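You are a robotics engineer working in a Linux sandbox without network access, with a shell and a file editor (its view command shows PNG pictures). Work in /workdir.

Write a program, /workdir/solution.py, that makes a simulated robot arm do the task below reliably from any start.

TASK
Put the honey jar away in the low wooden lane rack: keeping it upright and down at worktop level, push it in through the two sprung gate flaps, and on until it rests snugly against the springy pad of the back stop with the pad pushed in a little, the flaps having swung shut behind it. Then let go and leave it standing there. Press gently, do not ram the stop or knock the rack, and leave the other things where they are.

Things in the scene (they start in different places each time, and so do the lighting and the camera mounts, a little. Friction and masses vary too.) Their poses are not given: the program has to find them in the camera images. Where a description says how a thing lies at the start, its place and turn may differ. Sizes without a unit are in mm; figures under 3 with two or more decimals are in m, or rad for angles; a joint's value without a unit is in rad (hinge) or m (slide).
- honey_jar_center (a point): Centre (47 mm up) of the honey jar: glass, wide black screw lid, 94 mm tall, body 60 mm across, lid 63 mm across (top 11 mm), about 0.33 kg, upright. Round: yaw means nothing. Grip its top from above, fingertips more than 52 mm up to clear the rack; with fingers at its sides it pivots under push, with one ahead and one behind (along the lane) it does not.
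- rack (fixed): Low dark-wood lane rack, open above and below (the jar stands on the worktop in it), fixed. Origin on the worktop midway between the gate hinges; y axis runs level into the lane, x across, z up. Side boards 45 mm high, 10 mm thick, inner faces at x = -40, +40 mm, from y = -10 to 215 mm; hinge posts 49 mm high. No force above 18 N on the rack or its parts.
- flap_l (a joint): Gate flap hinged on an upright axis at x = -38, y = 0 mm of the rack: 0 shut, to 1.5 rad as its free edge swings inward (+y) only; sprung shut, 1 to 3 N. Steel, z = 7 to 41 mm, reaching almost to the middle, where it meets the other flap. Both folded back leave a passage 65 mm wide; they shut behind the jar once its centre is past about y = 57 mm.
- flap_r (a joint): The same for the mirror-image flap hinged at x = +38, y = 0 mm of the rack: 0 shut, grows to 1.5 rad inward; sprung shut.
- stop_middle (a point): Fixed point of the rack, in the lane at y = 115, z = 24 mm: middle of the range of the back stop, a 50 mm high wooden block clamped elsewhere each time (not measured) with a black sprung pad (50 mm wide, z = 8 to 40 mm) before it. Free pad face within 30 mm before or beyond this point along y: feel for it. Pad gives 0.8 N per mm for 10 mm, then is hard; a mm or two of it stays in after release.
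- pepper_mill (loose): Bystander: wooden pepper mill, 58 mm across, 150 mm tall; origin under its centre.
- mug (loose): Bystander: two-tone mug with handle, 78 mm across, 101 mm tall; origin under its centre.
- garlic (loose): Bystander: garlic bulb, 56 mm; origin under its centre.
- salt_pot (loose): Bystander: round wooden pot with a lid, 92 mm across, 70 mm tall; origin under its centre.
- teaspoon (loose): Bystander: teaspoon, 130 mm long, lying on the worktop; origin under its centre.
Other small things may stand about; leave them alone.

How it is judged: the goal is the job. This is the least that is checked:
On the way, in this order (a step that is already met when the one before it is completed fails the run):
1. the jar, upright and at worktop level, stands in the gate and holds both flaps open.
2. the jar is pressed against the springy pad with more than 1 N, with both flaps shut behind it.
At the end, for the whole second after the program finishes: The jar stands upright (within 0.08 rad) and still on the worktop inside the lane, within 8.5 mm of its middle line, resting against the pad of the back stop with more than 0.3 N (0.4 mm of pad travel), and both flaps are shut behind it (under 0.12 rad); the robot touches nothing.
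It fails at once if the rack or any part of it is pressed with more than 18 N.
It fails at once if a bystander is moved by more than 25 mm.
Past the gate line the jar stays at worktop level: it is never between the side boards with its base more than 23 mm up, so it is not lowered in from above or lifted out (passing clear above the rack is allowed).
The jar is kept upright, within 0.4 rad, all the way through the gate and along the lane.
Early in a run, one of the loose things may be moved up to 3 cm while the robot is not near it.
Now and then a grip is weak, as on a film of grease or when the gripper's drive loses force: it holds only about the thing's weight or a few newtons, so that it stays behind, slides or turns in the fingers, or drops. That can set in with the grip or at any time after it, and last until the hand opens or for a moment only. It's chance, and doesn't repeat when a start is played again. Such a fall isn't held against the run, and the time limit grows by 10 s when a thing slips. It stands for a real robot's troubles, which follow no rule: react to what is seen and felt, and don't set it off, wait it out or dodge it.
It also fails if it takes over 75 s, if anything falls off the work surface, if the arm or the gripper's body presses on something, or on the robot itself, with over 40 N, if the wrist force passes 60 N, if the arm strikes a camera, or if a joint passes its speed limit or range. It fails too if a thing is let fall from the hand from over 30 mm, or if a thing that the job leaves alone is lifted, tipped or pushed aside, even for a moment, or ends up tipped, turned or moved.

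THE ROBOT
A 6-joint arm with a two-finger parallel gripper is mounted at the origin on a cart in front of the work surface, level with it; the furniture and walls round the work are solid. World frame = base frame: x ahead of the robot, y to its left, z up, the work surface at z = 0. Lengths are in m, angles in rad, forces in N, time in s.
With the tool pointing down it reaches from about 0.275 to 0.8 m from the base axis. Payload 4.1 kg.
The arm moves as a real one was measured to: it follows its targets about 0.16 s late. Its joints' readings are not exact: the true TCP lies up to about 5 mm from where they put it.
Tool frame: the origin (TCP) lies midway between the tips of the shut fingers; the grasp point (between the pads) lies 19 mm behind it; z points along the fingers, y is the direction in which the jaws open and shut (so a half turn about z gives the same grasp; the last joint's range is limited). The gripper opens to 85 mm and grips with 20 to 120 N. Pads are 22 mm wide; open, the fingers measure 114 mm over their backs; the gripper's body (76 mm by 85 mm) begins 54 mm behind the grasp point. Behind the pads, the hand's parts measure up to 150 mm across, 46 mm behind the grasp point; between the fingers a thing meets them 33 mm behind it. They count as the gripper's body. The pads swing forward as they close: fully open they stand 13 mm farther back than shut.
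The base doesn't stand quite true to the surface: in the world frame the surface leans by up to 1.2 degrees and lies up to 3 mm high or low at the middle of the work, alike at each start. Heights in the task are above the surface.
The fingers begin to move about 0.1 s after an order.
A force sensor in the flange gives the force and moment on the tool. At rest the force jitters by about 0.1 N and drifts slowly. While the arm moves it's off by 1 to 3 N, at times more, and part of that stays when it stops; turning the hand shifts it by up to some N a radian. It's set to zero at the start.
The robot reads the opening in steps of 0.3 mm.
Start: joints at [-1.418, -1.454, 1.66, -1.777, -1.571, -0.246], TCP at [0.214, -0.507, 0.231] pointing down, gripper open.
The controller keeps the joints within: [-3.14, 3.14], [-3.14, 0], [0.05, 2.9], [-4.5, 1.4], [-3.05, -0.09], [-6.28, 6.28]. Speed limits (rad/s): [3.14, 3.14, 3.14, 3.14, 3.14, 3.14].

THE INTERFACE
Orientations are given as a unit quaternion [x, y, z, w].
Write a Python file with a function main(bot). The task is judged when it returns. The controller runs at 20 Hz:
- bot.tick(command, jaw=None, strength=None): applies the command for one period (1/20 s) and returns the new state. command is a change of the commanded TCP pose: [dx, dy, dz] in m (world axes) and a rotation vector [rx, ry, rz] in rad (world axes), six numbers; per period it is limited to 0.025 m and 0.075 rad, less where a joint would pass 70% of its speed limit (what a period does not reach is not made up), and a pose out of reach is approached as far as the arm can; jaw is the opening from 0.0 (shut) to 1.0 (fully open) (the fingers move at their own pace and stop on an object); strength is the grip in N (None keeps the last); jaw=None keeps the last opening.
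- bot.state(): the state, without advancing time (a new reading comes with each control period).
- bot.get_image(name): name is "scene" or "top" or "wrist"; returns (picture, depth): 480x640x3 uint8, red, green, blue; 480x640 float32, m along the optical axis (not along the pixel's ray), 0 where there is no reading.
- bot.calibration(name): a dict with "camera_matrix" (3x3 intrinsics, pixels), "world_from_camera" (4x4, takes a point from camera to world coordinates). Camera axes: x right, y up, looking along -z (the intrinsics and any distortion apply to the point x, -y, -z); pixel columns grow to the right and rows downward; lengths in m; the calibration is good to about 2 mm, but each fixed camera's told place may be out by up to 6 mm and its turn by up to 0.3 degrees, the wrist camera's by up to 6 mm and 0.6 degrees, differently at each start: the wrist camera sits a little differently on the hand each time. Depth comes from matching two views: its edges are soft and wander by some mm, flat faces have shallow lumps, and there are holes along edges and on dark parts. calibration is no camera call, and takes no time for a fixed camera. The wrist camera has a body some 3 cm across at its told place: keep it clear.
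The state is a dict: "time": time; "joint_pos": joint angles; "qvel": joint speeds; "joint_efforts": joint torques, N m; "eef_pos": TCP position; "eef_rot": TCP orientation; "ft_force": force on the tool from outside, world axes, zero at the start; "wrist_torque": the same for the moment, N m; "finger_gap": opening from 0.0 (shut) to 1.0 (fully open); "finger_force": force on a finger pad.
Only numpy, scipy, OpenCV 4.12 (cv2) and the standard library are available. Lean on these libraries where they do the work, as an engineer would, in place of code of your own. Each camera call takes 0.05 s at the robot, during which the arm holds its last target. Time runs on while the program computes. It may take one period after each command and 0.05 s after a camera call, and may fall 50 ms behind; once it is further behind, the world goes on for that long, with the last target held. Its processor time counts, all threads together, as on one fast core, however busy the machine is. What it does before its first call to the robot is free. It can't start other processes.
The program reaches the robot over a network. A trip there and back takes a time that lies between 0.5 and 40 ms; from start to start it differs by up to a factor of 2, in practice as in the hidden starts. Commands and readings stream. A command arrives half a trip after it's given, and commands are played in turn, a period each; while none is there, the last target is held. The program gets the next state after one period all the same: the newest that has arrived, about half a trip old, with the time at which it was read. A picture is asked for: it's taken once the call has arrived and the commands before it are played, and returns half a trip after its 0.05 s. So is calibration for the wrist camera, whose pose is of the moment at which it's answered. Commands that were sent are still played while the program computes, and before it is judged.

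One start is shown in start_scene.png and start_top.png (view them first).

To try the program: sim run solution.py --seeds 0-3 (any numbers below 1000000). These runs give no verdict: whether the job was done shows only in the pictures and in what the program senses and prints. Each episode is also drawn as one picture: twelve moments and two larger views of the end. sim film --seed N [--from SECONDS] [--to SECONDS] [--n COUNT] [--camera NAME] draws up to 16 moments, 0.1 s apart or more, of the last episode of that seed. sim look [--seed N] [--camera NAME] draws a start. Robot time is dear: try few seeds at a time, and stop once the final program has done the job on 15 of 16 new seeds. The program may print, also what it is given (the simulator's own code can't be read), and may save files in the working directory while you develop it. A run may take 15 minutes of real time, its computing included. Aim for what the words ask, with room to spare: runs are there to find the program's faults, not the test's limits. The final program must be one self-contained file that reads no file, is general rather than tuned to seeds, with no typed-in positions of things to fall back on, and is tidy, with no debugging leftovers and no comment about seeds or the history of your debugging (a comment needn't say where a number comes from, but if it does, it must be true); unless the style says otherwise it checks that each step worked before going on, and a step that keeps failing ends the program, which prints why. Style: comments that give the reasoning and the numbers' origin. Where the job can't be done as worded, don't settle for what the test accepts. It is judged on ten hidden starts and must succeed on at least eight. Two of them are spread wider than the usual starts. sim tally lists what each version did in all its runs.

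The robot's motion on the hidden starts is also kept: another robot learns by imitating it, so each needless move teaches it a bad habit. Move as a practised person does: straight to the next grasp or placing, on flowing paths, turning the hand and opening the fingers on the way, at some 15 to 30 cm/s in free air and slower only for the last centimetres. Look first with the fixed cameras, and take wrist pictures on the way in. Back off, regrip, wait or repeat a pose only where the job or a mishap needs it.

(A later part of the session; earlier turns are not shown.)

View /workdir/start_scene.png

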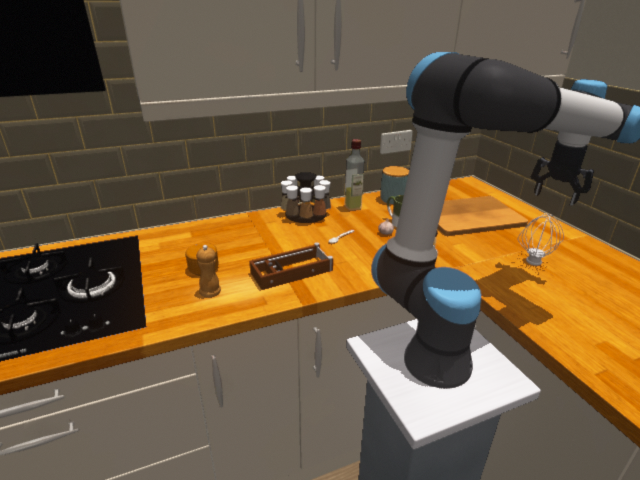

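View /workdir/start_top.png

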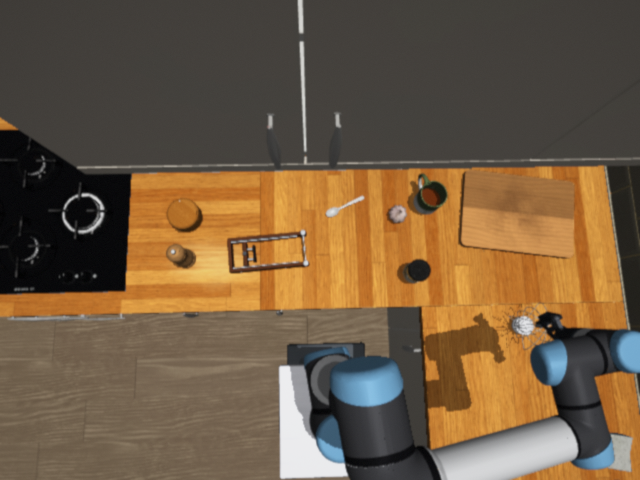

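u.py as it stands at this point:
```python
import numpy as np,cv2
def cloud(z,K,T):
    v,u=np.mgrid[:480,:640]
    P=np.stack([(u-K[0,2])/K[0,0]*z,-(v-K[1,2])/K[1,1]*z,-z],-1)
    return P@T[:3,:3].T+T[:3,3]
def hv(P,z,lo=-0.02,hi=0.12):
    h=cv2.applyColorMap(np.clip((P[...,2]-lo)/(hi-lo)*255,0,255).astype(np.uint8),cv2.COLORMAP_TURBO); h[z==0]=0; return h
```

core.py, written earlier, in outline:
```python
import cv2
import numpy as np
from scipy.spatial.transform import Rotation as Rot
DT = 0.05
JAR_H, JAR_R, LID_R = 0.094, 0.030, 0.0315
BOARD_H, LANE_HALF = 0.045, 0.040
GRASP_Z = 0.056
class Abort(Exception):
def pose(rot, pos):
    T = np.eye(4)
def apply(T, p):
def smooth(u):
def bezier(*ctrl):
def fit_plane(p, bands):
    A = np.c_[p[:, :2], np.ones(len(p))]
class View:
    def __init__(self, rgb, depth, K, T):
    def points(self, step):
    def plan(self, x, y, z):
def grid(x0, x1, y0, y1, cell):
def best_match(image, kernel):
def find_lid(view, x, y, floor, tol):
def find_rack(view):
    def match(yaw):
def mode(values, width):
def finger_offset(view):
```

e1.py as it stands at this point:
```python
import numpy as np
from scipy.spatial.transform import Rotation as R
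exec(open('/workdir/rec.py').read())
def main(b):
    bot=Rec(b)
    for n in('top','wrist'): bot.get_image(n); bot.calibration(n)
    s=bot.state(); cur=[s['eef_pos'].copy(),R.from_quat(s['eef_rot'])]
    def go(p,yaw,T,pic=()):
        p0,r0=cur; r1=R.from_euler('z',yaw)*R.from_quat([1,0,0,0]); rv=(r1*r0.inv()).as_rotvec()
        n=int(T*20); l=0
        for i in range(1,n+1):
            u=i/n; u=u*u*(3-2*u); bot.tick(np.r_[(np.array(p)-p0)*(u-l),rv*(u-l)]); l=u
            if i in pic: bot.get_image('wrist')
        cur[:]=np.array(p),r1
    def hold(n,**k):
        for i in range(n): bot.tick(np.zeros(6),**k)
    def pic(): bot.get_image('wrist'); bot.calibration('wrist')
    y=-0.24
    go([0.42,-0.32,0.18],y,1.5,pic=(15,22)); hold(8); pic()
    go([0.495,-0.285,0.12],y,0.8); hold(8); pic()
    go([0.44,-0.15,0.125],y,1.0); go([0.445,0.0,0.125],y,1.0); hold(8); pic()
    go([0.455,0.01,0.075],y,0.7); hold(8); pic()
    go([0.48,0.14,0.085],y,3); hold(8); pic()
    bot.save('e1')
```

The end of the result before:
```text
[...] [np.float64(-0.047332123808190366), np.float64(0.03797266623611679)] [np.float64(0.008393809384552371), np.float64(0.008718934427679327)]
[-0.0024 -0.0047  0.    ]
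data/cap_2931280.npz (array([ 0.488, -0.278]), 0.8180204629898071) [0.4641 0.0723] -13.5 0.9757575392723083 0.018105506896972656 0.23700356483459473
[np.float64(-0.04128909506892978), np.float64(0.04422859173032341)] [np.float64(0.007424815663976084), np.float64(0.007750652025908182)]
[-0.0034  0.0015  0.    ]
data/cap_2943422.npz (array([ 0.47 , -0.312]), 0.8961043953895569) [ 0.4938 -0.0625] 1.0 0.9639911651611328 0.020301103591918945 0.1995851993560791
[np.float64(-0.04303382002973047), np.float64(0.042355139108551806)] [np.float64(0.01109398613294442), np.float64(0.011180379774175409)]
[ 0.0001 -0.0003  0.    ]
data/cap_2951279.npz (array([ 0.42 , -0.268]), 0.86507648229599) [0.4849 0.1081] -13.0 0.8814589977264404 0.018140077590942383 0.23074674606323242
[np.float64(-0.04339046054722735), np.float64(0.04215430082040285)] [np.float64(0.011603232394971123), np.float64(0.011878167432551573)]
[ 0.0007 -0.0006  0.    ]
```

```bash
cd /workdir; cat > e2.py <<'E'
exec(open('/workdir/rec.py').read())
exec(open('/workdir/core.py').read())
def main(b):
    bot=Rec(b)
    p,z=bot.get_image('top');c=bot.calibration('top');top=View(p,z,c['camera_matrix'],c['world_from_camera'])
    p,z=bot.get_image('wrist');c=bot.calibration('wrist');s=bot.state()
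    H=lambda s:pose(Rot.from_quat(s['eef_rot']),s['eef_pos'])
    K=c['camera_matrix'];X=np.linalg.inv(H(s))@c['world_from_camera'];X[:3,3]-=finger_offset(View(p,z,K,X))
    S=surface(top);Si=np.linalg.inv(S);top.T=Si@top.T
    jar,_=find_lid(top,*grid(.2,.8,-.6,.6,.002),0,.015);rack,_=find_rack(top)
    cur=[s['eef_pos'].copy(),Rot.from_quat(s['eef_rot'])]
    def go(p,T,pic=()):
        p=apply(S,p);p0,r0=cur; r1=Rot.from_matrix((S@rack)[:3,:3])*Rot.from_quat([1,0,0,0]); rv=(r1*r0.inv()).as_rotvec()
        n=int(T*20); l=0
        for i in range(1,n+1):
            u=smooth(i/n); bot.tick(np.r_[(p-p0)*(u-l),rv*(u-l)]); l=u
            if i in pic: bot.get_image('wrist')
        cur[:]=p,r1
    def hold(n,**k):
        for i in range(n): bot.tick(np.zeros(6),**k)
    def pic():
        p,z=bot.get_image('wrist');return View(p,z,K,Si@H(bot.state())@X)
    go([*(jar+[-.04,-.02]),.16],1.8,pic=(26,));hold(6);v=pic()
    f=np.median(v.points(8)[:,2][abs(v.points(8)[:,2])<.02])
    jar,sc=find_lid(v,*grid(jar[0]-.09,jar[0]+.09,jar[1]-.09,jar[1]+.09,.001),f,.008);print(jar,sc,f)
    go([*jar,.12],.7);go([*jar,f+GRASP_Z],.8,pic=(6,));hold(5);pic()
    hold(16,jaw=0.,strength=60);pic()
    go([*jar,f+GRASP_Z+.01],.4);hold(6);pic()
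    go(apply(rack,[0,-.06,f+GRASP_Z+.01]),2,pic=(25,34));hold(6);pic()
    for i in range(60):
        bot.tick([0,0,-.0003,0,0,0])
        if i==4:f0=np.mean([l['ft_force'][2] for l in bot.log[-8:]])
        if i>4 and bot.state()['ft_force'][2]>f0+2.5:break
    hold(6);pic();g=bot.state()['finger_gap']
    for i in range(14): hold(1,jaw=g-.02+i*.01)
    hold(10,jaw=1.);pic()
    bot.save('e2')
E
sim run e2.py --seeds 2
python3 -c "
from u import *
import glob,pickle
np.set_printoptions(precision=4,suppress=True)
d=pickle.load(open(glob.glob('data/e2*')[0],'rb'))
for l in d['log'][70:]: print(round(l['time'],2),l['eef_pos'],l['ft_force'].round(1),l['wrist_torque'].round(2),l['jaw'],round(l['finger_gap']*85,1),round(l['finger_force'],1))
im=[i['p'][...,::-1] for i in d['im'][2:]];print(len(im))
cv2.imwrite('m.png',np.vstack([np.hstack(im[k:k+3]) for k in (1,4,7)]))
"
```

View /workdir/m.png

```text
seed 2: ran (13.37 s, 0.25 s of it while the program computed)
  peaks (forces smoothed over 0.04 s; joint_speed as a share of its limit): {'wrist_N': 11.4, 'joint_speed': 0.18}
  printed:
    [np.float64(-0.04255593645550522), np.float64(0.04271152909728136)] [np.float64(0.0067248929893426596), np.float64(0.006209495902718666)]
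    [ 0.506 -0.214] 0.9203199744224548 0.007985404146067687
    saved e2 279070
seed 2 drawn, picture: /workdir/pics/film_9_2.png
1 run
4.12 [ 0.5054 -0.2127  0.0747] [-0.5  1.3  0.8] [ 0.01  0.   -0.01] None 84.9 0.0
4.17 [ 0.5054 -0.2128  0.0713] [-1.6  2.1  0.2] [-0.    0.01 -0.02] None 84.9 0.0
4.22 [ 0.5054 -0.2128  0.0687] [0.  2.3 0.1] [ 0.   -0.   -0.01] None 84.9 0.0
4.27 [ 0.5054 -0.2128  0.0668] [ 0.8  1.9 -0.2] [0.01 0.01 0.01] None 84.9 0.0
4.32 [ 0.5054 -0.2128  0.0657] [0.5 2.  0.3] [ 0.01  0.   -0.01] None 84.9 0.0
4.37 [ 0.5054 -0.2129  0.0651] [0.5 1.8 0.4] [-0.    0.01 -0.  ] None 84.9 0.0
4.42 [ 0.5055 -0.2129  0.0648] [0.9 1.8 0.9] [-0.    0.02 -0.  ] None 84.9 0.0
4.53 [ 0.5055 -0.2129  0.0646] [0.7 2.3 0.9] [-0.01  0.02 -0.  ] 0.0 84.9 0.0
4.58 [ 0.5055 -0.2129  0.0645] [0.8 2.3 1.2] [-0.01  0.02  0.  ] 0.0 84.9 0.0
4.63 [ 0.5055 -0.2129  0.0645] [0.9 2.2 0.8] [0.   0.01 0.  ] 0.0 80.6 0.0
4.68 [ 0.5055 -0.2129  0.0645] [0.8 2.1 0.9] [-0.    0.02 -0.  ] 0.0 74.1 0.0
4.73 [ 0.5055 -0.2129  0.0645] [0.  2.9 5. ] [ 0.63  0.09 -0.  ] 0.0 67.0 2.2
4.78 [ 0.5057 -0.2131  0.0648] [ 2.2 -0.6  4.9] [-0.58 -0.3   0.01] 0.0 61.5 65.3
4.83 [ 0.5058 -0.2131  0.0649] [0.9 2.2 6. ] [-0.06  0.05  0.  ] 0.0 61.5 64.4
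4.88 [ 0.5058 -0.2131  0.065 ] [0.6 2.2 6. ] [-0.05  0.06  0.  ] 0.0 61.5 64.4
4.93 [ 0.5058 -0.2131  0.065 ] [0.8 2.  6. ] [-0.05  0.06  0.  ] 0.0 61.5 64.4
4.98 [ 0.5058 -0.2131  0.065 ] [0.7 2.1 5.7] [-0.05  0.06 -0.  ] 0.0 61.5 64.4
5.03 [ 0.5058 -0.2131  0.065 ] [0.4 2.2 5.7] [-0.06  0.07  0.  ] 0.0 61.5 64.4
5.08 [ 0.5058 -0.2131  0.065 ] [0.7 2.1 5.9] [-0.06  0.06  0.01] 0.0 61.5 64.4
5.13 [ 0.5058 -0.2131  0.065 ] [0.7 2.1 5.9] [-0.05  0.07  0.02] 0.0 61.5 64.4
5.18 [ 0.5058 -0.2131  0.065 ] [0.7 2.1 5.8] [-0.06  0.06 -0.  ] 0.0 61.5 64.4
5.23 [ 0.5058 -0.2131  0.065 ] [0.7 2.2 6. ] [-0.05  0.06  0.01] 0.0 61.5 64.4
5.28 [ 0.5058 -0.2131  0.065 ] [0.6 2.  6.3] [-0.05  0.06  0.02] 0.0 61.5 64.4
5.4 [ 0.5058 -0.2131  0.065 ] [0.7 2.1 5.9] [-0.05  0.06  0.01] None 61.5 64.4
5.45 [ 0.5058 -0.2131  0.065 ] [1.8 1.3 3.6] [-0.21 -0.15  0.02] None 61.5 64.3
5.5 [ 0.5056 -0.213   0.0651] [ 0.5  1.5 -0.8] [-0.11 -0.04  0.  ] None 61.5 65.2
5.55 [ 0.5054 -0.2128  0.0654] [ 0.   1.8 -2.9] [ 0.02  0.02 -0.01] None 61.2 65.6
5.6 [ 0.5053 -0.2127  0.0663] [ 0.1  2.3 -2.9] [ 0.02  0.   -0.01] None 61.2 65.6
5.65 [ 0.5053 -0.2127  0.0676] [ 0.1  2.1 -3.3] [ 0.01 -0.01 -0.01] None 61.2 65.6
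5.7 [ 0.5053 -0.2127  0.0691] [ 0.5  1.6 -2.6] [ 0.01 -0.01 -0.01] None 61.2 65.6
5.75 [ 0.5053 -0.2127  0.0707] [ 0.2  1.2 -2.9] [ 0.02 -0.01 -0.01] None 61.2 65.6
5.8 [ 0.5053 -0.2127  0.072 ] [ 0.1  1.7 -2.6] [ 0.01  0.   -0.02] None 61.2 65.6
5.85 [ 0.5053 -0.2127  0.073 ] [-0.3  1.3 -2.6] [ 0.02  0.   -0.  ] None 61.2 65.6
5.9 [ 0.5053 -0.2127  0.0736] [-0.2  1.8 -2.7] [ 0.02  0.   -0.01] None 61.2 65.6
5.95 [ 0.5053 -0.2127  0.0739] [-0.4  2.  -3. ] [ 0.01 -0.01 -0.01] None 61.2 65.6
6.0 [ 0.5053 -0.2127  0.0741] [-0.1  2.  -3. ] [ 0.01 -0.   -0.01] None 61.2 65.6
6.05 [ 0.5053 -0.2127  0.0742] [-0.5  2.1 -2.8] [ 0.01 -0.01 -0.  ] None 61.2 65.6
6.16 [ 0.5053 -0.2126  0.0742] [-0.2  2.2 -3. ] [ 0.01  0.   -0.01] None 61.2 65.6
6.21 [ 0.5053 -0.2126  0.0742] [-0.   1.9 -3. ] [-0.01 -0.01 -0.01] None 61.2 65.6
6.26 [ 0.5052 -0.2123  0.0742] [ 0.5  1.1 -2.9] [-0.03 -0.02  0.  ] None 61.2 65.6
6.31 [ 0.505  -0.2116  0.0742] [ 0.4  1.2 -3.3] [-0.04 -0.02  0.01] None 61.2 65.6
6.36 [ 0.5047 -0.2104  0.0742] [-0.1  1.2 -3.4] [-0.04 -0.02  0.01] None 61.2 65.6
6.41 [ 0.5041 -0.2085  0.0741] [ 0.   0.9 -3.2] [-0.05 -0.02 -0.  ] None 61.2 65.6
6.46 [ 0.5035 -0.2059  0.0741] [-0.3  1.3 -2.7] [-0.05 -0.03 -0.02] None 61.2 65.6
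6.51 [ 0.5027 -0.2028  0.0741] [-0.   0.5 -2.4] [-0.05 -0.03 -0.01] None 61.2 65.6
6.56 [ 0.5017 -0.199   0.074 ] [ 1.   0.6 -3.3] [-0.04 -0.02 -0.  ] None 61.2 65.6
6.61 [ 0.5006 -0.1946  0.0739] [-0.1  0.7 -3.9] [-0.05 -0.02 -0.01] None 61.2 65.6
6.66 [ 0.4993 -0.1896  0.0738] [-0.4  0.  -3.7] [-0.03 -0.02  0.  ] None 61.2 65.6
6.71 [ 0.4979 -0.1842  0.0738] [ 1.6  1.3 -4. ] [-0.02 -0.   -0.  ] None 61.2 65.6
6.76 [ 0.4964 -0.1783  0.0737] [ 1.5  1.1 -3. ] [-0.02 -0.01  0.  ] None 61.2 65.6
6.81 [ 0.4947 -0.172   0.0736] [ 2.   1.7 -1.5] [-0.02 -0.01 -0.  ] None 61.2 65.6
6.86 [ 0.493  -0.1653  0.0734] [ 0.8  1.5 -2.2] [-0.03 -0.01 -0.01] None 61.2 65.6
6.91 [ 0.4912 -0.1582  0.0733] [-0.7  1.5 -2.1] [-0.01 -0.01 -0.02] None 61.2 65.6
6.96 [ 0.4893 -0.1509  0.0732] [ 0.4  1.4 -2.5] [-0.02 -0.01 -0.01] None 61.2 65.6
7.01 [ 0.4873 -0.1432  0.0731] [ 0.8  1.  -2.5] [ 0. -0.  0.] None 61.2 65.6
7.06 [ 0.4852 -0.1354  0.0729] [ 0.4  1.3 -3. ] [-0.   -0.01  0.  ] None 61.2 65.6
7.11 [ 0.4832 -0.1274  0.0728] [ 0.9  1.7 -1.8] [-0.   -0.01 -0.01] None 61.2 65.6
7.16 [ 0.481  -0.1193  0.0726] [ 0.9  1.1 -1.8] [-0.01 -0.01 -0.  ] None 61.2 65.6
7.21 [ 0.4789 -0.1111  0.0725] [ 0.5  1.6 -2.3] [ 0.   -0.   -0.02] None 61.2 65.6
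7.26 [ 0.4767 -0.1028  0.0723] [ 0.   0.9 -2.3] [ 0.02 -0.01 -0.01] None 61.2 65.6
7.31 [ 0.4746 -0.0945  0.0722] [ 0.2  1.2 -2.4] [ 0.02 -0.    0.  ] None 61.2 65.6
7.36 [ 0.4724 -0.0862  0.072 ] [-0.1  2.1 -2.2] [ 0.02 -0.01  0.  ] None 61.2 65.6
7.47 [ 0.4678 -0.0692  0.0717] [-0.2  1.9 -2.5] [ 0.21  0.06 -0.02] None 61.2 65.6
7.53 [ 0.4665 -0.0643  0.0717] [ 1.1  1.  -1.8] [-0.06 -0.01 -0.01] None 61.2 65.6
7.58 [ 0.4651 -0.0588  0.0716] [ 1.3  0.6 -2.1] [-0.07 -0.01  0.01] None 61.2 65.6
7.62 [ 0.4635 -0.0527  0.0714] [ 0.3  0.7 -2.6] [-0.02 -0.01 -0.  ] None 61.2 65.6
7.67 [ 0.4618 -0.046   0.0713] [ 0.9  0.6 -2.6] [ 0.02 -0.01 -0.  ] None 61.2 65.6
7.72 [ 0.46   -0.0393  0.0712] [-0.2  0.7 -4.1] [ 0.03 -0.   -0.01] None 61.2 65.6
7.78 [ 0.4583 -0.0327  0.0711] [-0.7  2.7 -3.6] [ 0.03 -0.   -0.01] None 61.2 65.6
7.83 [ 0.4566 -0.0264  0.0709] [-0.8  0.6 -2. ] [0.05 0.01 0.  ] None 61.2 65.6
7.88 [ 0.455  -0.0204  0.0708] [-0.5  0.8 -2.7] [ 0.06 -0.   -0.  ] None 61.2 65.6
7.99 [ 0.452  -0.0091  0.0706] [-0.7  2.6 -2.4] [ 0.15  0.04 -0.01] None 61.2 65.6
8.04 [ 0.4512 -0.0061  0.0706] [ 0.1  2.2 -2.7] [ 0.   -0.    0.01] None 61.2 65.6
8.09 [ 0.4504 -0.0031  0.0705] [-0.2  1.6 -1.5] [ 0.01  0.   -0.  ] None 61.2 65.6
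8.14 [ 0.4496 -0.      0.0705] [-0.2  1.5 -2.4] [ 0.04 -0.   -0.01] None 61.2 65.6
8.19 [0.4488 0.0028 0.0704] [ 0.6  1.4 -2.8] [ 0.06  0.01 -0.01] None 61.2 65.6
8.24 [0.4482 0.0053 0.0703] [-0.4  2.  -3.1] [ 0.07  0.   -0.01] None 61.2 65.6
8.29 [0.4477 0.0071 0.0703] [-0.3  2.1 -3. ] [ 0.07  0.01 -0.01] None 61.2 65.6
8.34 [0.4473 0.0084 0.0703] [ 0.   1.7 -2.8] [ 0.07  0.01 -0.  ] None 61.2 65.6
8.39 [0.4471 0.0091 0.0703] [ 0.5  1.5 -3. ] [ 0.04  0.   -0.01] None 61.2 65.6
8.44 [0.447  0.0096 0.0703] [ 0.9  1.1 -2.9] [ 0.03 -0.    0.01] None 61.2 65.6
8.49 [0.4469 0.0098 0.0703] [ 0.9  1.1 -3. ] [0.03 0.   0.01] None 61.2 65.6
8.54 [0.4469 0.0099 0.0703] [ 0.6  1.3 -2.9] [ 0.02 -0.01  0.  ] None 61.2 65.6
8.65 [0.4469 0.01   0.0703] [ 0.6  1.  -3. ] [0.02 0.   0.  ] None 61.2 65.6
8.7 [0.4469 0.01   0.0702] [ 0.5  0.9 -2.9] [ 0.01 -0.    0.  ] None 61.2 65.6
8.75 [0.4469 0.01   0.0701] [ 0.5  1.  -3.2] [0.03 0.   0.01] None 61.2 65.6
8.8 [0.4469 0.01   0.0699] [ 0.6  0.8 -2.9] [ 0.02 -0.01  0.01] None 61.2 65.6
8.85 [0.4469 0.01   0.0697] [ 0.5  1.1 -2.7] [ 0.02 -0.01 -0.  ] None 61.2 65.6
8.9 [0.4469 0.01   0.0694] [ 0.8  1.3 -2.9] [ 0.02 -0.    0.01] None 61.2 65.6
8.95 [0.4469 0.01   0.0691] [ 0.5  1.4 -3.1] [0.03 0.01 0.01] None 61.2 65.6
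9.0 [0.4469 0.01   0.0688] [ 0.4  1.4 -2.8] [ 0.02 -0.   -0.  ] None 61.2 65.6
9.05 [0.4469 0.01   0.0685] [ 0.5  1.2 -2.7] [ 0.01 -0.01  0.01] None 61.2 65.6
9.1 [0.4469 0.01   0.0682] [ 0.3  1.6 -2.6] [ 0.01 -0.01 -0.  ] None 61.2 65.6
9.15 [0.4469 0.01   0.0679] [ 0.5  1.  -2.8] [ 0.03 -0.01 -0.  ] None 61.2 65.6
9.2 [0.4469 0.01   0.0676] [ 0.1  1.4 -2.9] [ 0.02 -0.01 -0.  ] None 61.2 65.6
9.25 [0.4469 0.01   0.0673] [ 0.3  1.4 -2.9] [ 0.02 -0.   -0.  ] None 61.2 65.6
9.3 [0.4469 0.01   0.067 ] [ 0.2  1.2 -2.9] [ 0.02  0.   -0.  ] None 61.2 65.6
9.35 [0.4469 0.01   0.0667] [ 0.4  1.6 -2.5] [ 0.01 -0.01 -0.  ] None 61.2 65.6
9.4 [0.4469 0.01   0.0664] [-0.   1.6 -2.4] [ 0.01 -0.01 -0.01] None 61.2 65.6
9.45 [0.4469 0.01   0.0661] [-0.1  1.5 -2.5] [ 0.01 -0.   -0.01] None 61.2 65.6
9.5 [0.4469 0.01   0.0658] [ 0.   1.3 -2.6] [ 0.01 -0.01 -0.01] None 61.2 65.6
9.55 [0.4469 0.01   0.0655] [-0.2  1.4 -2.4] [ 0.01 -0.   -0.02] None 61.2 65.6
9.6 [0.4469 0.01   0.0652] [-0.2  1.1 -2.4] [ 0.01 -0.01 -0.02] None 61.2 65.6
9.65 [0.4469 0.01   0.0649] [ 0.1  1.3 -2. ] [ 0.   -0.01 -0.01] None 61.2 65.6
9.7 [0.4469 0.01   0.0646] [ 0.   1.5 -2. ] [ 0.01 -0.01 -0.  ] None 61.2 65.6
9.75 [0.4469 0.01   0.0643] [ 0.   1.5 -2. ] [ 0.01 -0.01 -0.01] None 61.2 65.6
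9.8 [0.4469 0.01   0.064 ] [-0.1  1.5 -2.2] [ 0.01 -0.01 -0.02] None 61.2 65.6
9.85 [0.4469 0.01   0.0637] [-0.2  1.7 -2.4] [-0.   -0.01 -0.02] None 61.2 65.6
9.9 [0.4469 0.01   0.0634] [-0.2  1.6 -2.6] [ 0.02 -0.01 -0.01] None 61.2 65.6
9.95 [0.4469 0.01   0.0631] [-0.2  1.7 -2.8] [ 0.02 -0.   -0.02] None 61.2 65.6
10.0 [0.4469 0.01   0.0628] [-0.2  1.6 -2.3] [ 0.01 -0.   -0.01] None 61.2 65.6
10.05 [0.4469 0.01   0.0625] [ 0.   1.6 -2.1] [ 0.01 -0.   -0.  ] None 61.2 65.6
10.1 [0.4469 0.01   0.0622] [ 0.1  1.6 -2.9] [ 0.02 -0.01 -0.  ] None 61.2 65.6
10.15 [0.4469 0.01   0.0619] [-0.   1.5 -2.9] [ 0.02 -0.01 -0.01] None 61.2 65.6
10.2 [0.4469 0.01   0.0616] [-0.1  1.4 -2.6] [ 0.02  0.   -0.01] None 61.2 65.6
10.25 [0.4469 0.01   0.0613] [ 0.   1.1 -2.8] [ 0.02 -0.01 -0.01] None 61.2 65.6
10.3 [0.4469 0.01   0.061 ] [ 0.3  1.4 -2.9] [0.02 0.   0.01] None 61.2 65.6
10.35 [0.4469 0.01   0.0607] [-0.1  1.6 -2.8] [ 0.01  0.   -0.  ] None 61.2 65.6
10.4 [0.4469 0.01   0.0604] [-0.2  1.6 -2.7] [ 0.01  0.   -0.01] None 61.2 65.6
10.45 [0.4469 0.01   0.0601] [-1.   1.6 -0.3] [ 0.06  0.22 -0.  ] None 61.2 65.9
10.5 [0.4471 0.01   0.06  ] [-1.4  1.7  4.8] [0.16 0.27 0.01] None 61.2 66.1
10.55 [0.4472 0.01   0.06  ] [-1.8  2.   8. ] [0.22 0.41 0.  ] None 61.2 66.3
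10.6 [0.4474 0.0099 0.0599] [-2.3  1.9  9.7] [0.25 0.48 0.01] None 61.2 66.4
10.65 [0.4474 0.0099 0.0599] [-2.1  2.  10.4] [ 0.27  0.5  -0.  ] None 61.2 66.4
10.7 [0.4475 0.0099 0.0599] [-1.9  2.3 10.8] [0.27 0.53 0.01] None 61.2 66.5
10.75 [0.4475 0.0099 0.0599] [-2.1  2.2 10.7] [0.28 0.54 0.  ] None 61.2 66.5
10.87 [0.4475 0.0099 0.0599] [-2.3  2.1 11. ] [ 0.28  0.55 -0.  ] 0.7000351288056206 61.2 66.5
10.92 [0.4475 0.0099 0.0599] [-2.3  1.9 11.3] [ 0.28  0.56 -0.01] 0.7100351288056206 61.2 66.5
10.97 [0.4475 0.0099 0.0599] [-2.4  2.2 11.2] [0.28 0.55 0.01] 0.7200351288056206 61.2 66.5
11.02 [0.4475 0.0099 0.0599] [-2.4  2.  11.2] [0.29 0.55 0.01] 0.7300351288056206 61.2 66.5
11.07 [0.4475 0.0099 0.0599] [-2.4  2.  11.2] [0.28 0.56 0.01] 0.7400351288056206 61.2 66.5
11.12 [0.4474 0.0099 0.0597] [0.7 1.4 4.8] [ 0.01 -0.21 -0.02] 0.7500351288056206 62.1 29.1
11.17 [0.4472 0.0099 0.0595] [0.5 1.6 1.8] [-0.   -0.12 -0.01] 0.7600351288056206 62.7 2.7
11.22 [0.4471 0.01   0.0594] [-0.1  2.   0.3] [ 0.02  0.01 -0.01] 0.7700351288056206 63.7 0.0
11.27 [0.4471 0.01   0.0594] [0.1 1.6 0.3] [ 0.01 -0.   -0.01] 0.7800351288056205 64.6 0.0
11.32 [0.447  0.01   0.0594] [0.  1.9 0.6] [ 0.01  0.01 -0.  ] 0.7900351288056205 65.5 0.0
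11.37 [0.447  0.01   0.0593] [0.1 1.6 0.5] [ 0.02  0.   -0.01] 0.8000351288056206 66.1 0.0
11.42 [0.447  0.01   0.0593] [0.2 1.8 0.4] [ 0.02  0.01 -0.01] 0.8100351288056206 67.0 0.0
11.47 [0.447  0.01   0.0593] [-0.1  1.6  0.2] [ 0.02  0.01 -0.01] 0.8200351288056206 68.0 0.0
11.52 [0.447  0.01   0.0593] [0.1 1.6 0.3] [ 0.03  0.01 -0.  ] 0.8300351288056206 68.9 0.0
11.57 [0.447  0.01   0.0593] [-0.2  1.6  0.2] [ 0.01  0.   -0.01] 1.0 69.5 0.0
11.62 [0.447  0.01   0.0593] [0.  1.8 0.3] [ 0.01 -0.   -0.01] 1.0 70.4 0.0
11.67 [0.447  0.01   0.0593] [-0.1  1.6  0.6] [ 0.01  0.01 -0.01] 1.0 75.0 0.0
11.72 [0.447  0.01   0.0593] [0.1 1.6 0.5] [ 0.01 -0.   -0.01] 1.0 81.5 0.0
11.77 [0.447  0.01   0.0593] [-0.1  1.8  0.5] [ 0.02 -0.   -0.01] 1.0 84.9 0.0
11.82 [0.447  0.01   0.0593] [0.  1.5 0.5] [ 0.01  0.01 -0.01] 1.0 84.9 0.0
11.87 [0.447  0.01   0.0593] [0.2 1.8 0.4] [ 0.02 -0.01 -0.01] 1.0 84.9 0.0
11.92 [0.447  0.01   0.0593] [-0.2  1.8  0.6] [ 0.01 -0.   -0.01] 1.0 84.9 0.0
11.97 [0.447  0.01   0.0593] [-0.   1.6  0.5] [ 0.01  0.01 -0.01] 1.0 84.9 0.0
12.02 [0.447  0.01   0.0593] [-0.   1.6  0.4] [ 0.01  0.   -0.01] 1.0 84.9 0.0
11
```

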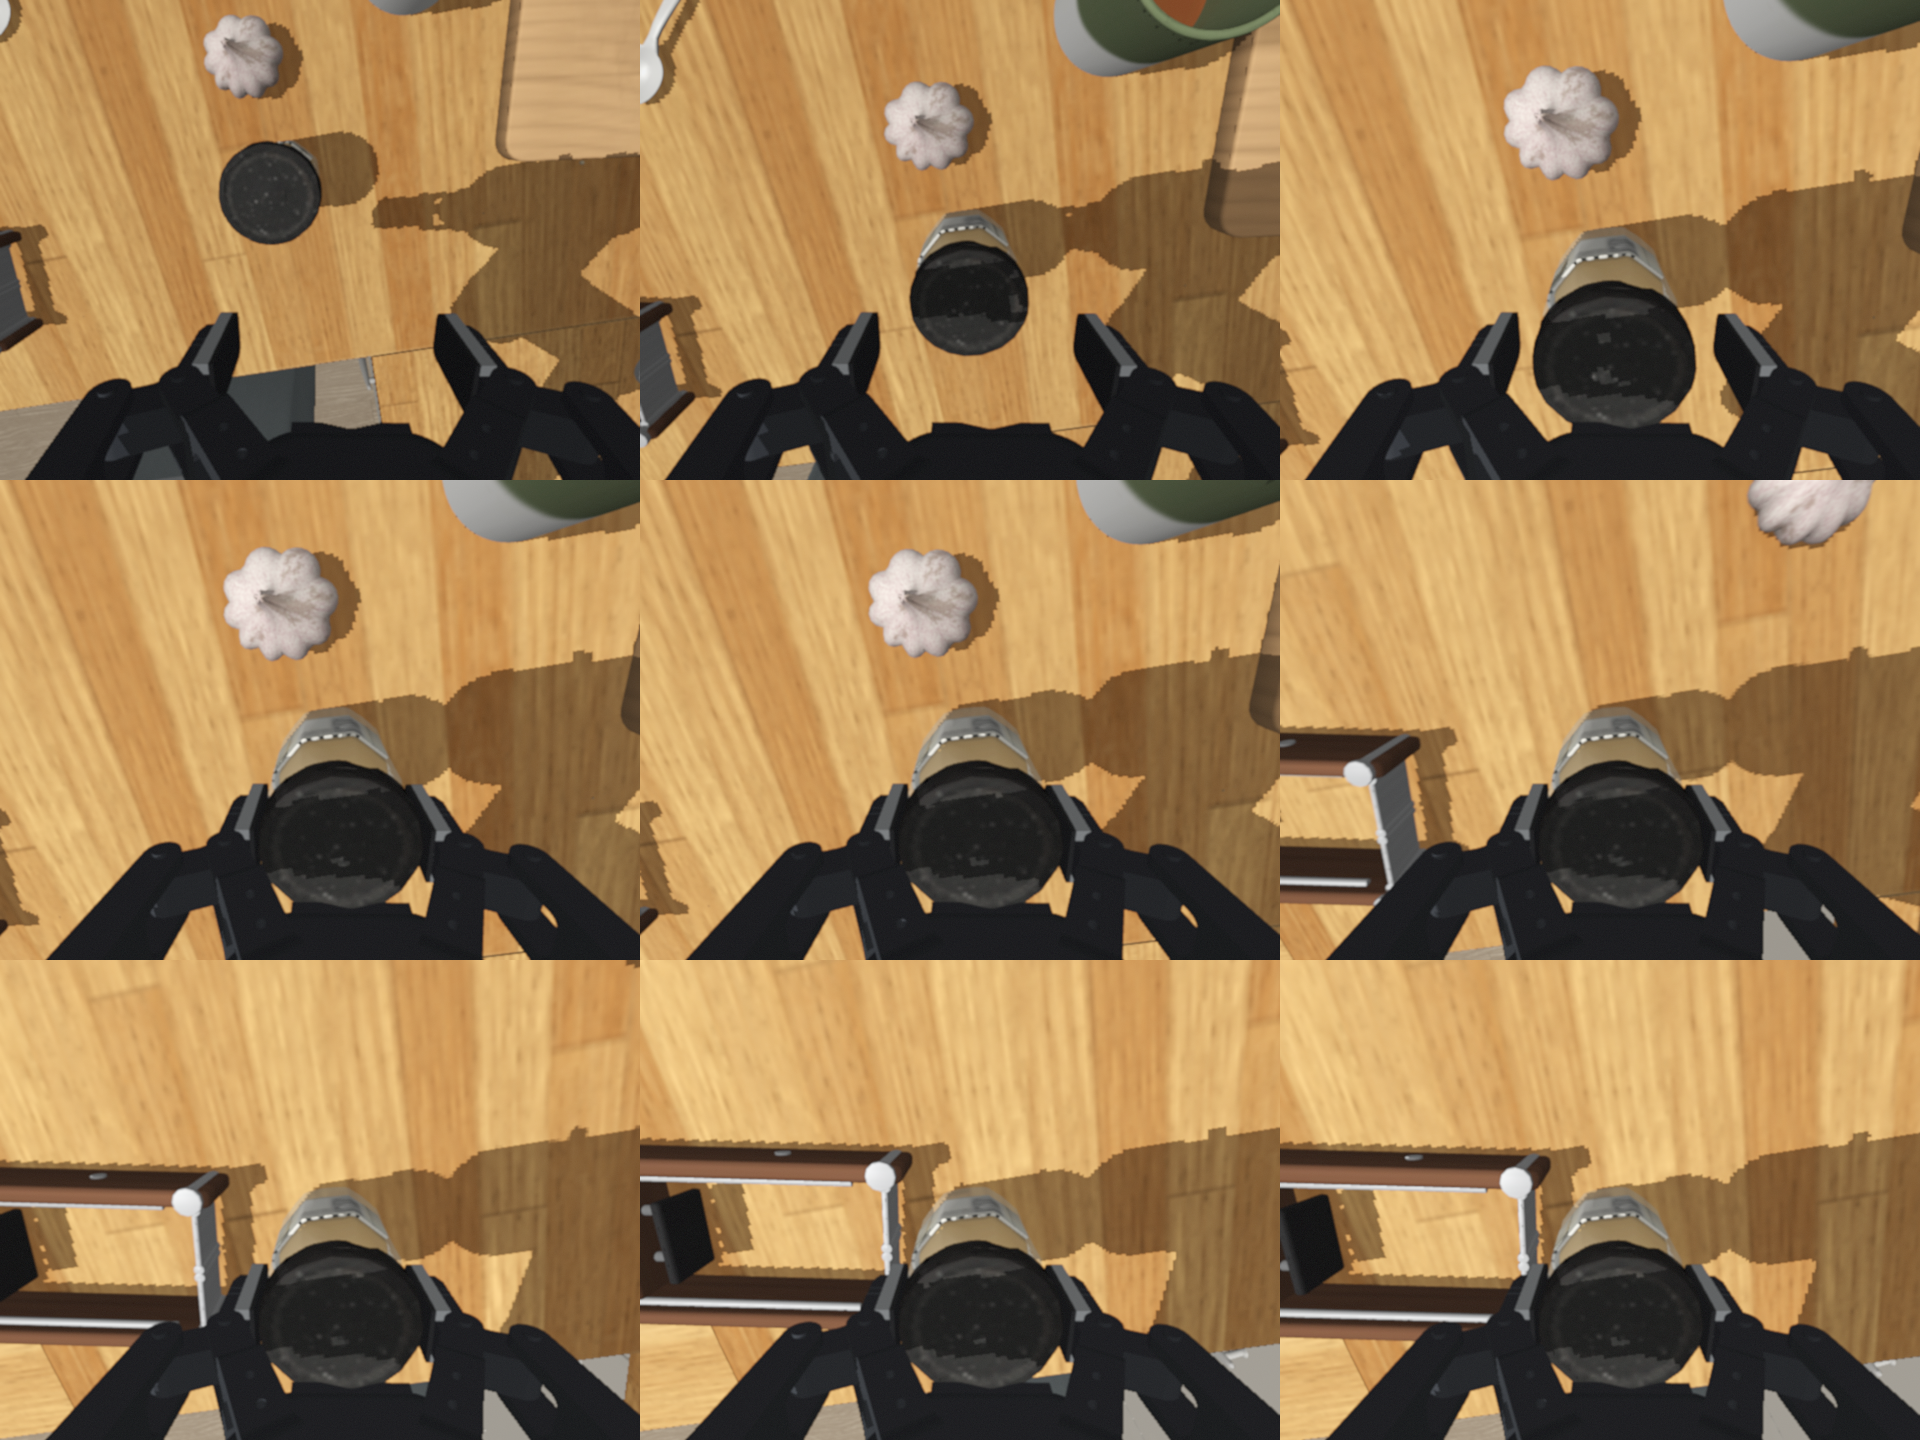

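```bash
cd /workdir; cat > a5.py <<'E'
from core import *
import glob,pickle
np.set_printoptions(precision=4,suppress=True)
d=pickle.load(open(glob.glob('data/e2*')[0],'rb'))
H=lambda s:pose(Rot.from_quat(s['eef_rot']),s['eef_pos'])
c=d['cal'][1];K=c['camera_matrix'];X=np.linalg.inv(H(c['st']))@c['world_from_camera'];i=d['im'][1];X[:3,3]-=finger_offset(View(i['p'],i['z'],K,X))
c=d['cal'][0];i=d['im'][0];top=View(i['p'],i['z'],c['camera_matrix'],c['world_from_camera']);S=surface(top);Si=np.linalg.inv(S);top.T=Si@top.T;rack,_=find_rack(top)
F=np.diag([1,-1,-1,1.])
def sc(P,a,b,a0,b1,w,h,s=.0002):
    im=np.zeros((h,w,3),np.uint8);col=cv2.applyColorMap(np.clip(P[:,2]/.1*255,0,255).astype(np.uint8)[:,None],cv2.COLORMAP_TURBO)[:,0]
    for k in range(-300,300,10):
        u=int(round((k/1000-a0)/s));v=int(round((b1-k/1000)/s));cv2.line(im,(u,0),(u,h),(50,50,50));cv2.line(im,(0,v),(w,v),(50,50,50));cv2.putText(im,str(k),(u,10),0,.3,(255,255,255));cv2.putText(im,str(k),(0,v),0,.3,(255,255,255))
    u=((P[:,a]-a0)/s).astype(int);v=((b1-P[:,b])/s).astype(int);ok=(u>=0)&(u<w)&(v>=0)&(v<h);im[v[ok],u[ok]]=col[ok];return im
rows=[]
for k in(5,6,10):
    i=d['im'][k];P=View(i['p'],i['z'],K,F@X).points(1)+[0,0,GRASP_Z]
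    rows.append(np.hstack([sc(P[abs(P[:,1])<.012],0,2,-.05,.1,500,550),sc(P[(P[:,2]>.015)&(P[:,2]<.07)],0,1,-.05,.055,500,550),sc(P[(P[:,2]>.084)&(P[:,2]<.1)],0,1,-.05,.055,500,550)]))
cv2.imwrite('m.png',np.vstack(rows));rows=[]
for k in(8,9,10):
    i=d['im'][k];P=View(i['p'],i['z'],K,np.linalg.inv(rack)@Si@H(i['before' if k<10 else 'after'])@X).points(1)
    P[:,2]-=np.median(P[abs(P[:,2])<.02,2])
    rows.append(np.hstack([sc(P[(P[:,2]>.010)&(P[:,2]<.03)],1,0,-.12,.07,1120,560,.00025),sc(P[(P[:,1]>.02)&(P[:,1]<.08)],0,2,-.07,.1,560,560,.00025)]))
cv2.imwrite('b.png',np.vstack(rows))
for k in (2,3,4,5):
  i=d['im'][k]
  for s in('before','after'):
    v=View(i['p'],i['z'],K,Si@H(i[s])@X);p=v.points(8);f=np.median(p[abs(p[:,2])<.02,2]);print(k,s,i[s]['time'],f,find_lid(v,*grid(.45,.56,-.27,-.16,.001),f,.008))
E
python3 a5.py
```

View /workdir/m.png

View /workdir/b.png

```text
[np.float64(-0.04255593645550522), np.float64(0.04271152909728136)] [np.float64(0.0067248929893426596), np.float64(0.006209495902718666)]
2 before 1.6833 0.009004783947278105 (array([ 0.503, -0.221]), 0.93941730260849)
2 after 1.7417 0.006072481435121291 (array([ 0.509, -0.204]), 0.9365949034690857)
3 before 2.5417 0.00801722004815375 (array([ 0.505, -0.215]), 0.9222399592399597)
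3 after 2.6083 0.007985404146067687 (array([ 0.506, -0.214]), 0.9203199744224548)
4 before 3.6083 0.008091050297414276 (array([ 0.507, -0.212]), 0.9476478695869446)
4 after 3.6667 0.004137586213790456 (array([ 0.507, -0.212]), 0.9525054693222046)
5 before 4.4167 0.007729949141978443 (array([ 0.508, -0.212]), 0.8427355885505676)
5 after 4.4833 0.007544397429814442 (array([ 0.508, -0.212]), 0.8420764207839966)
```

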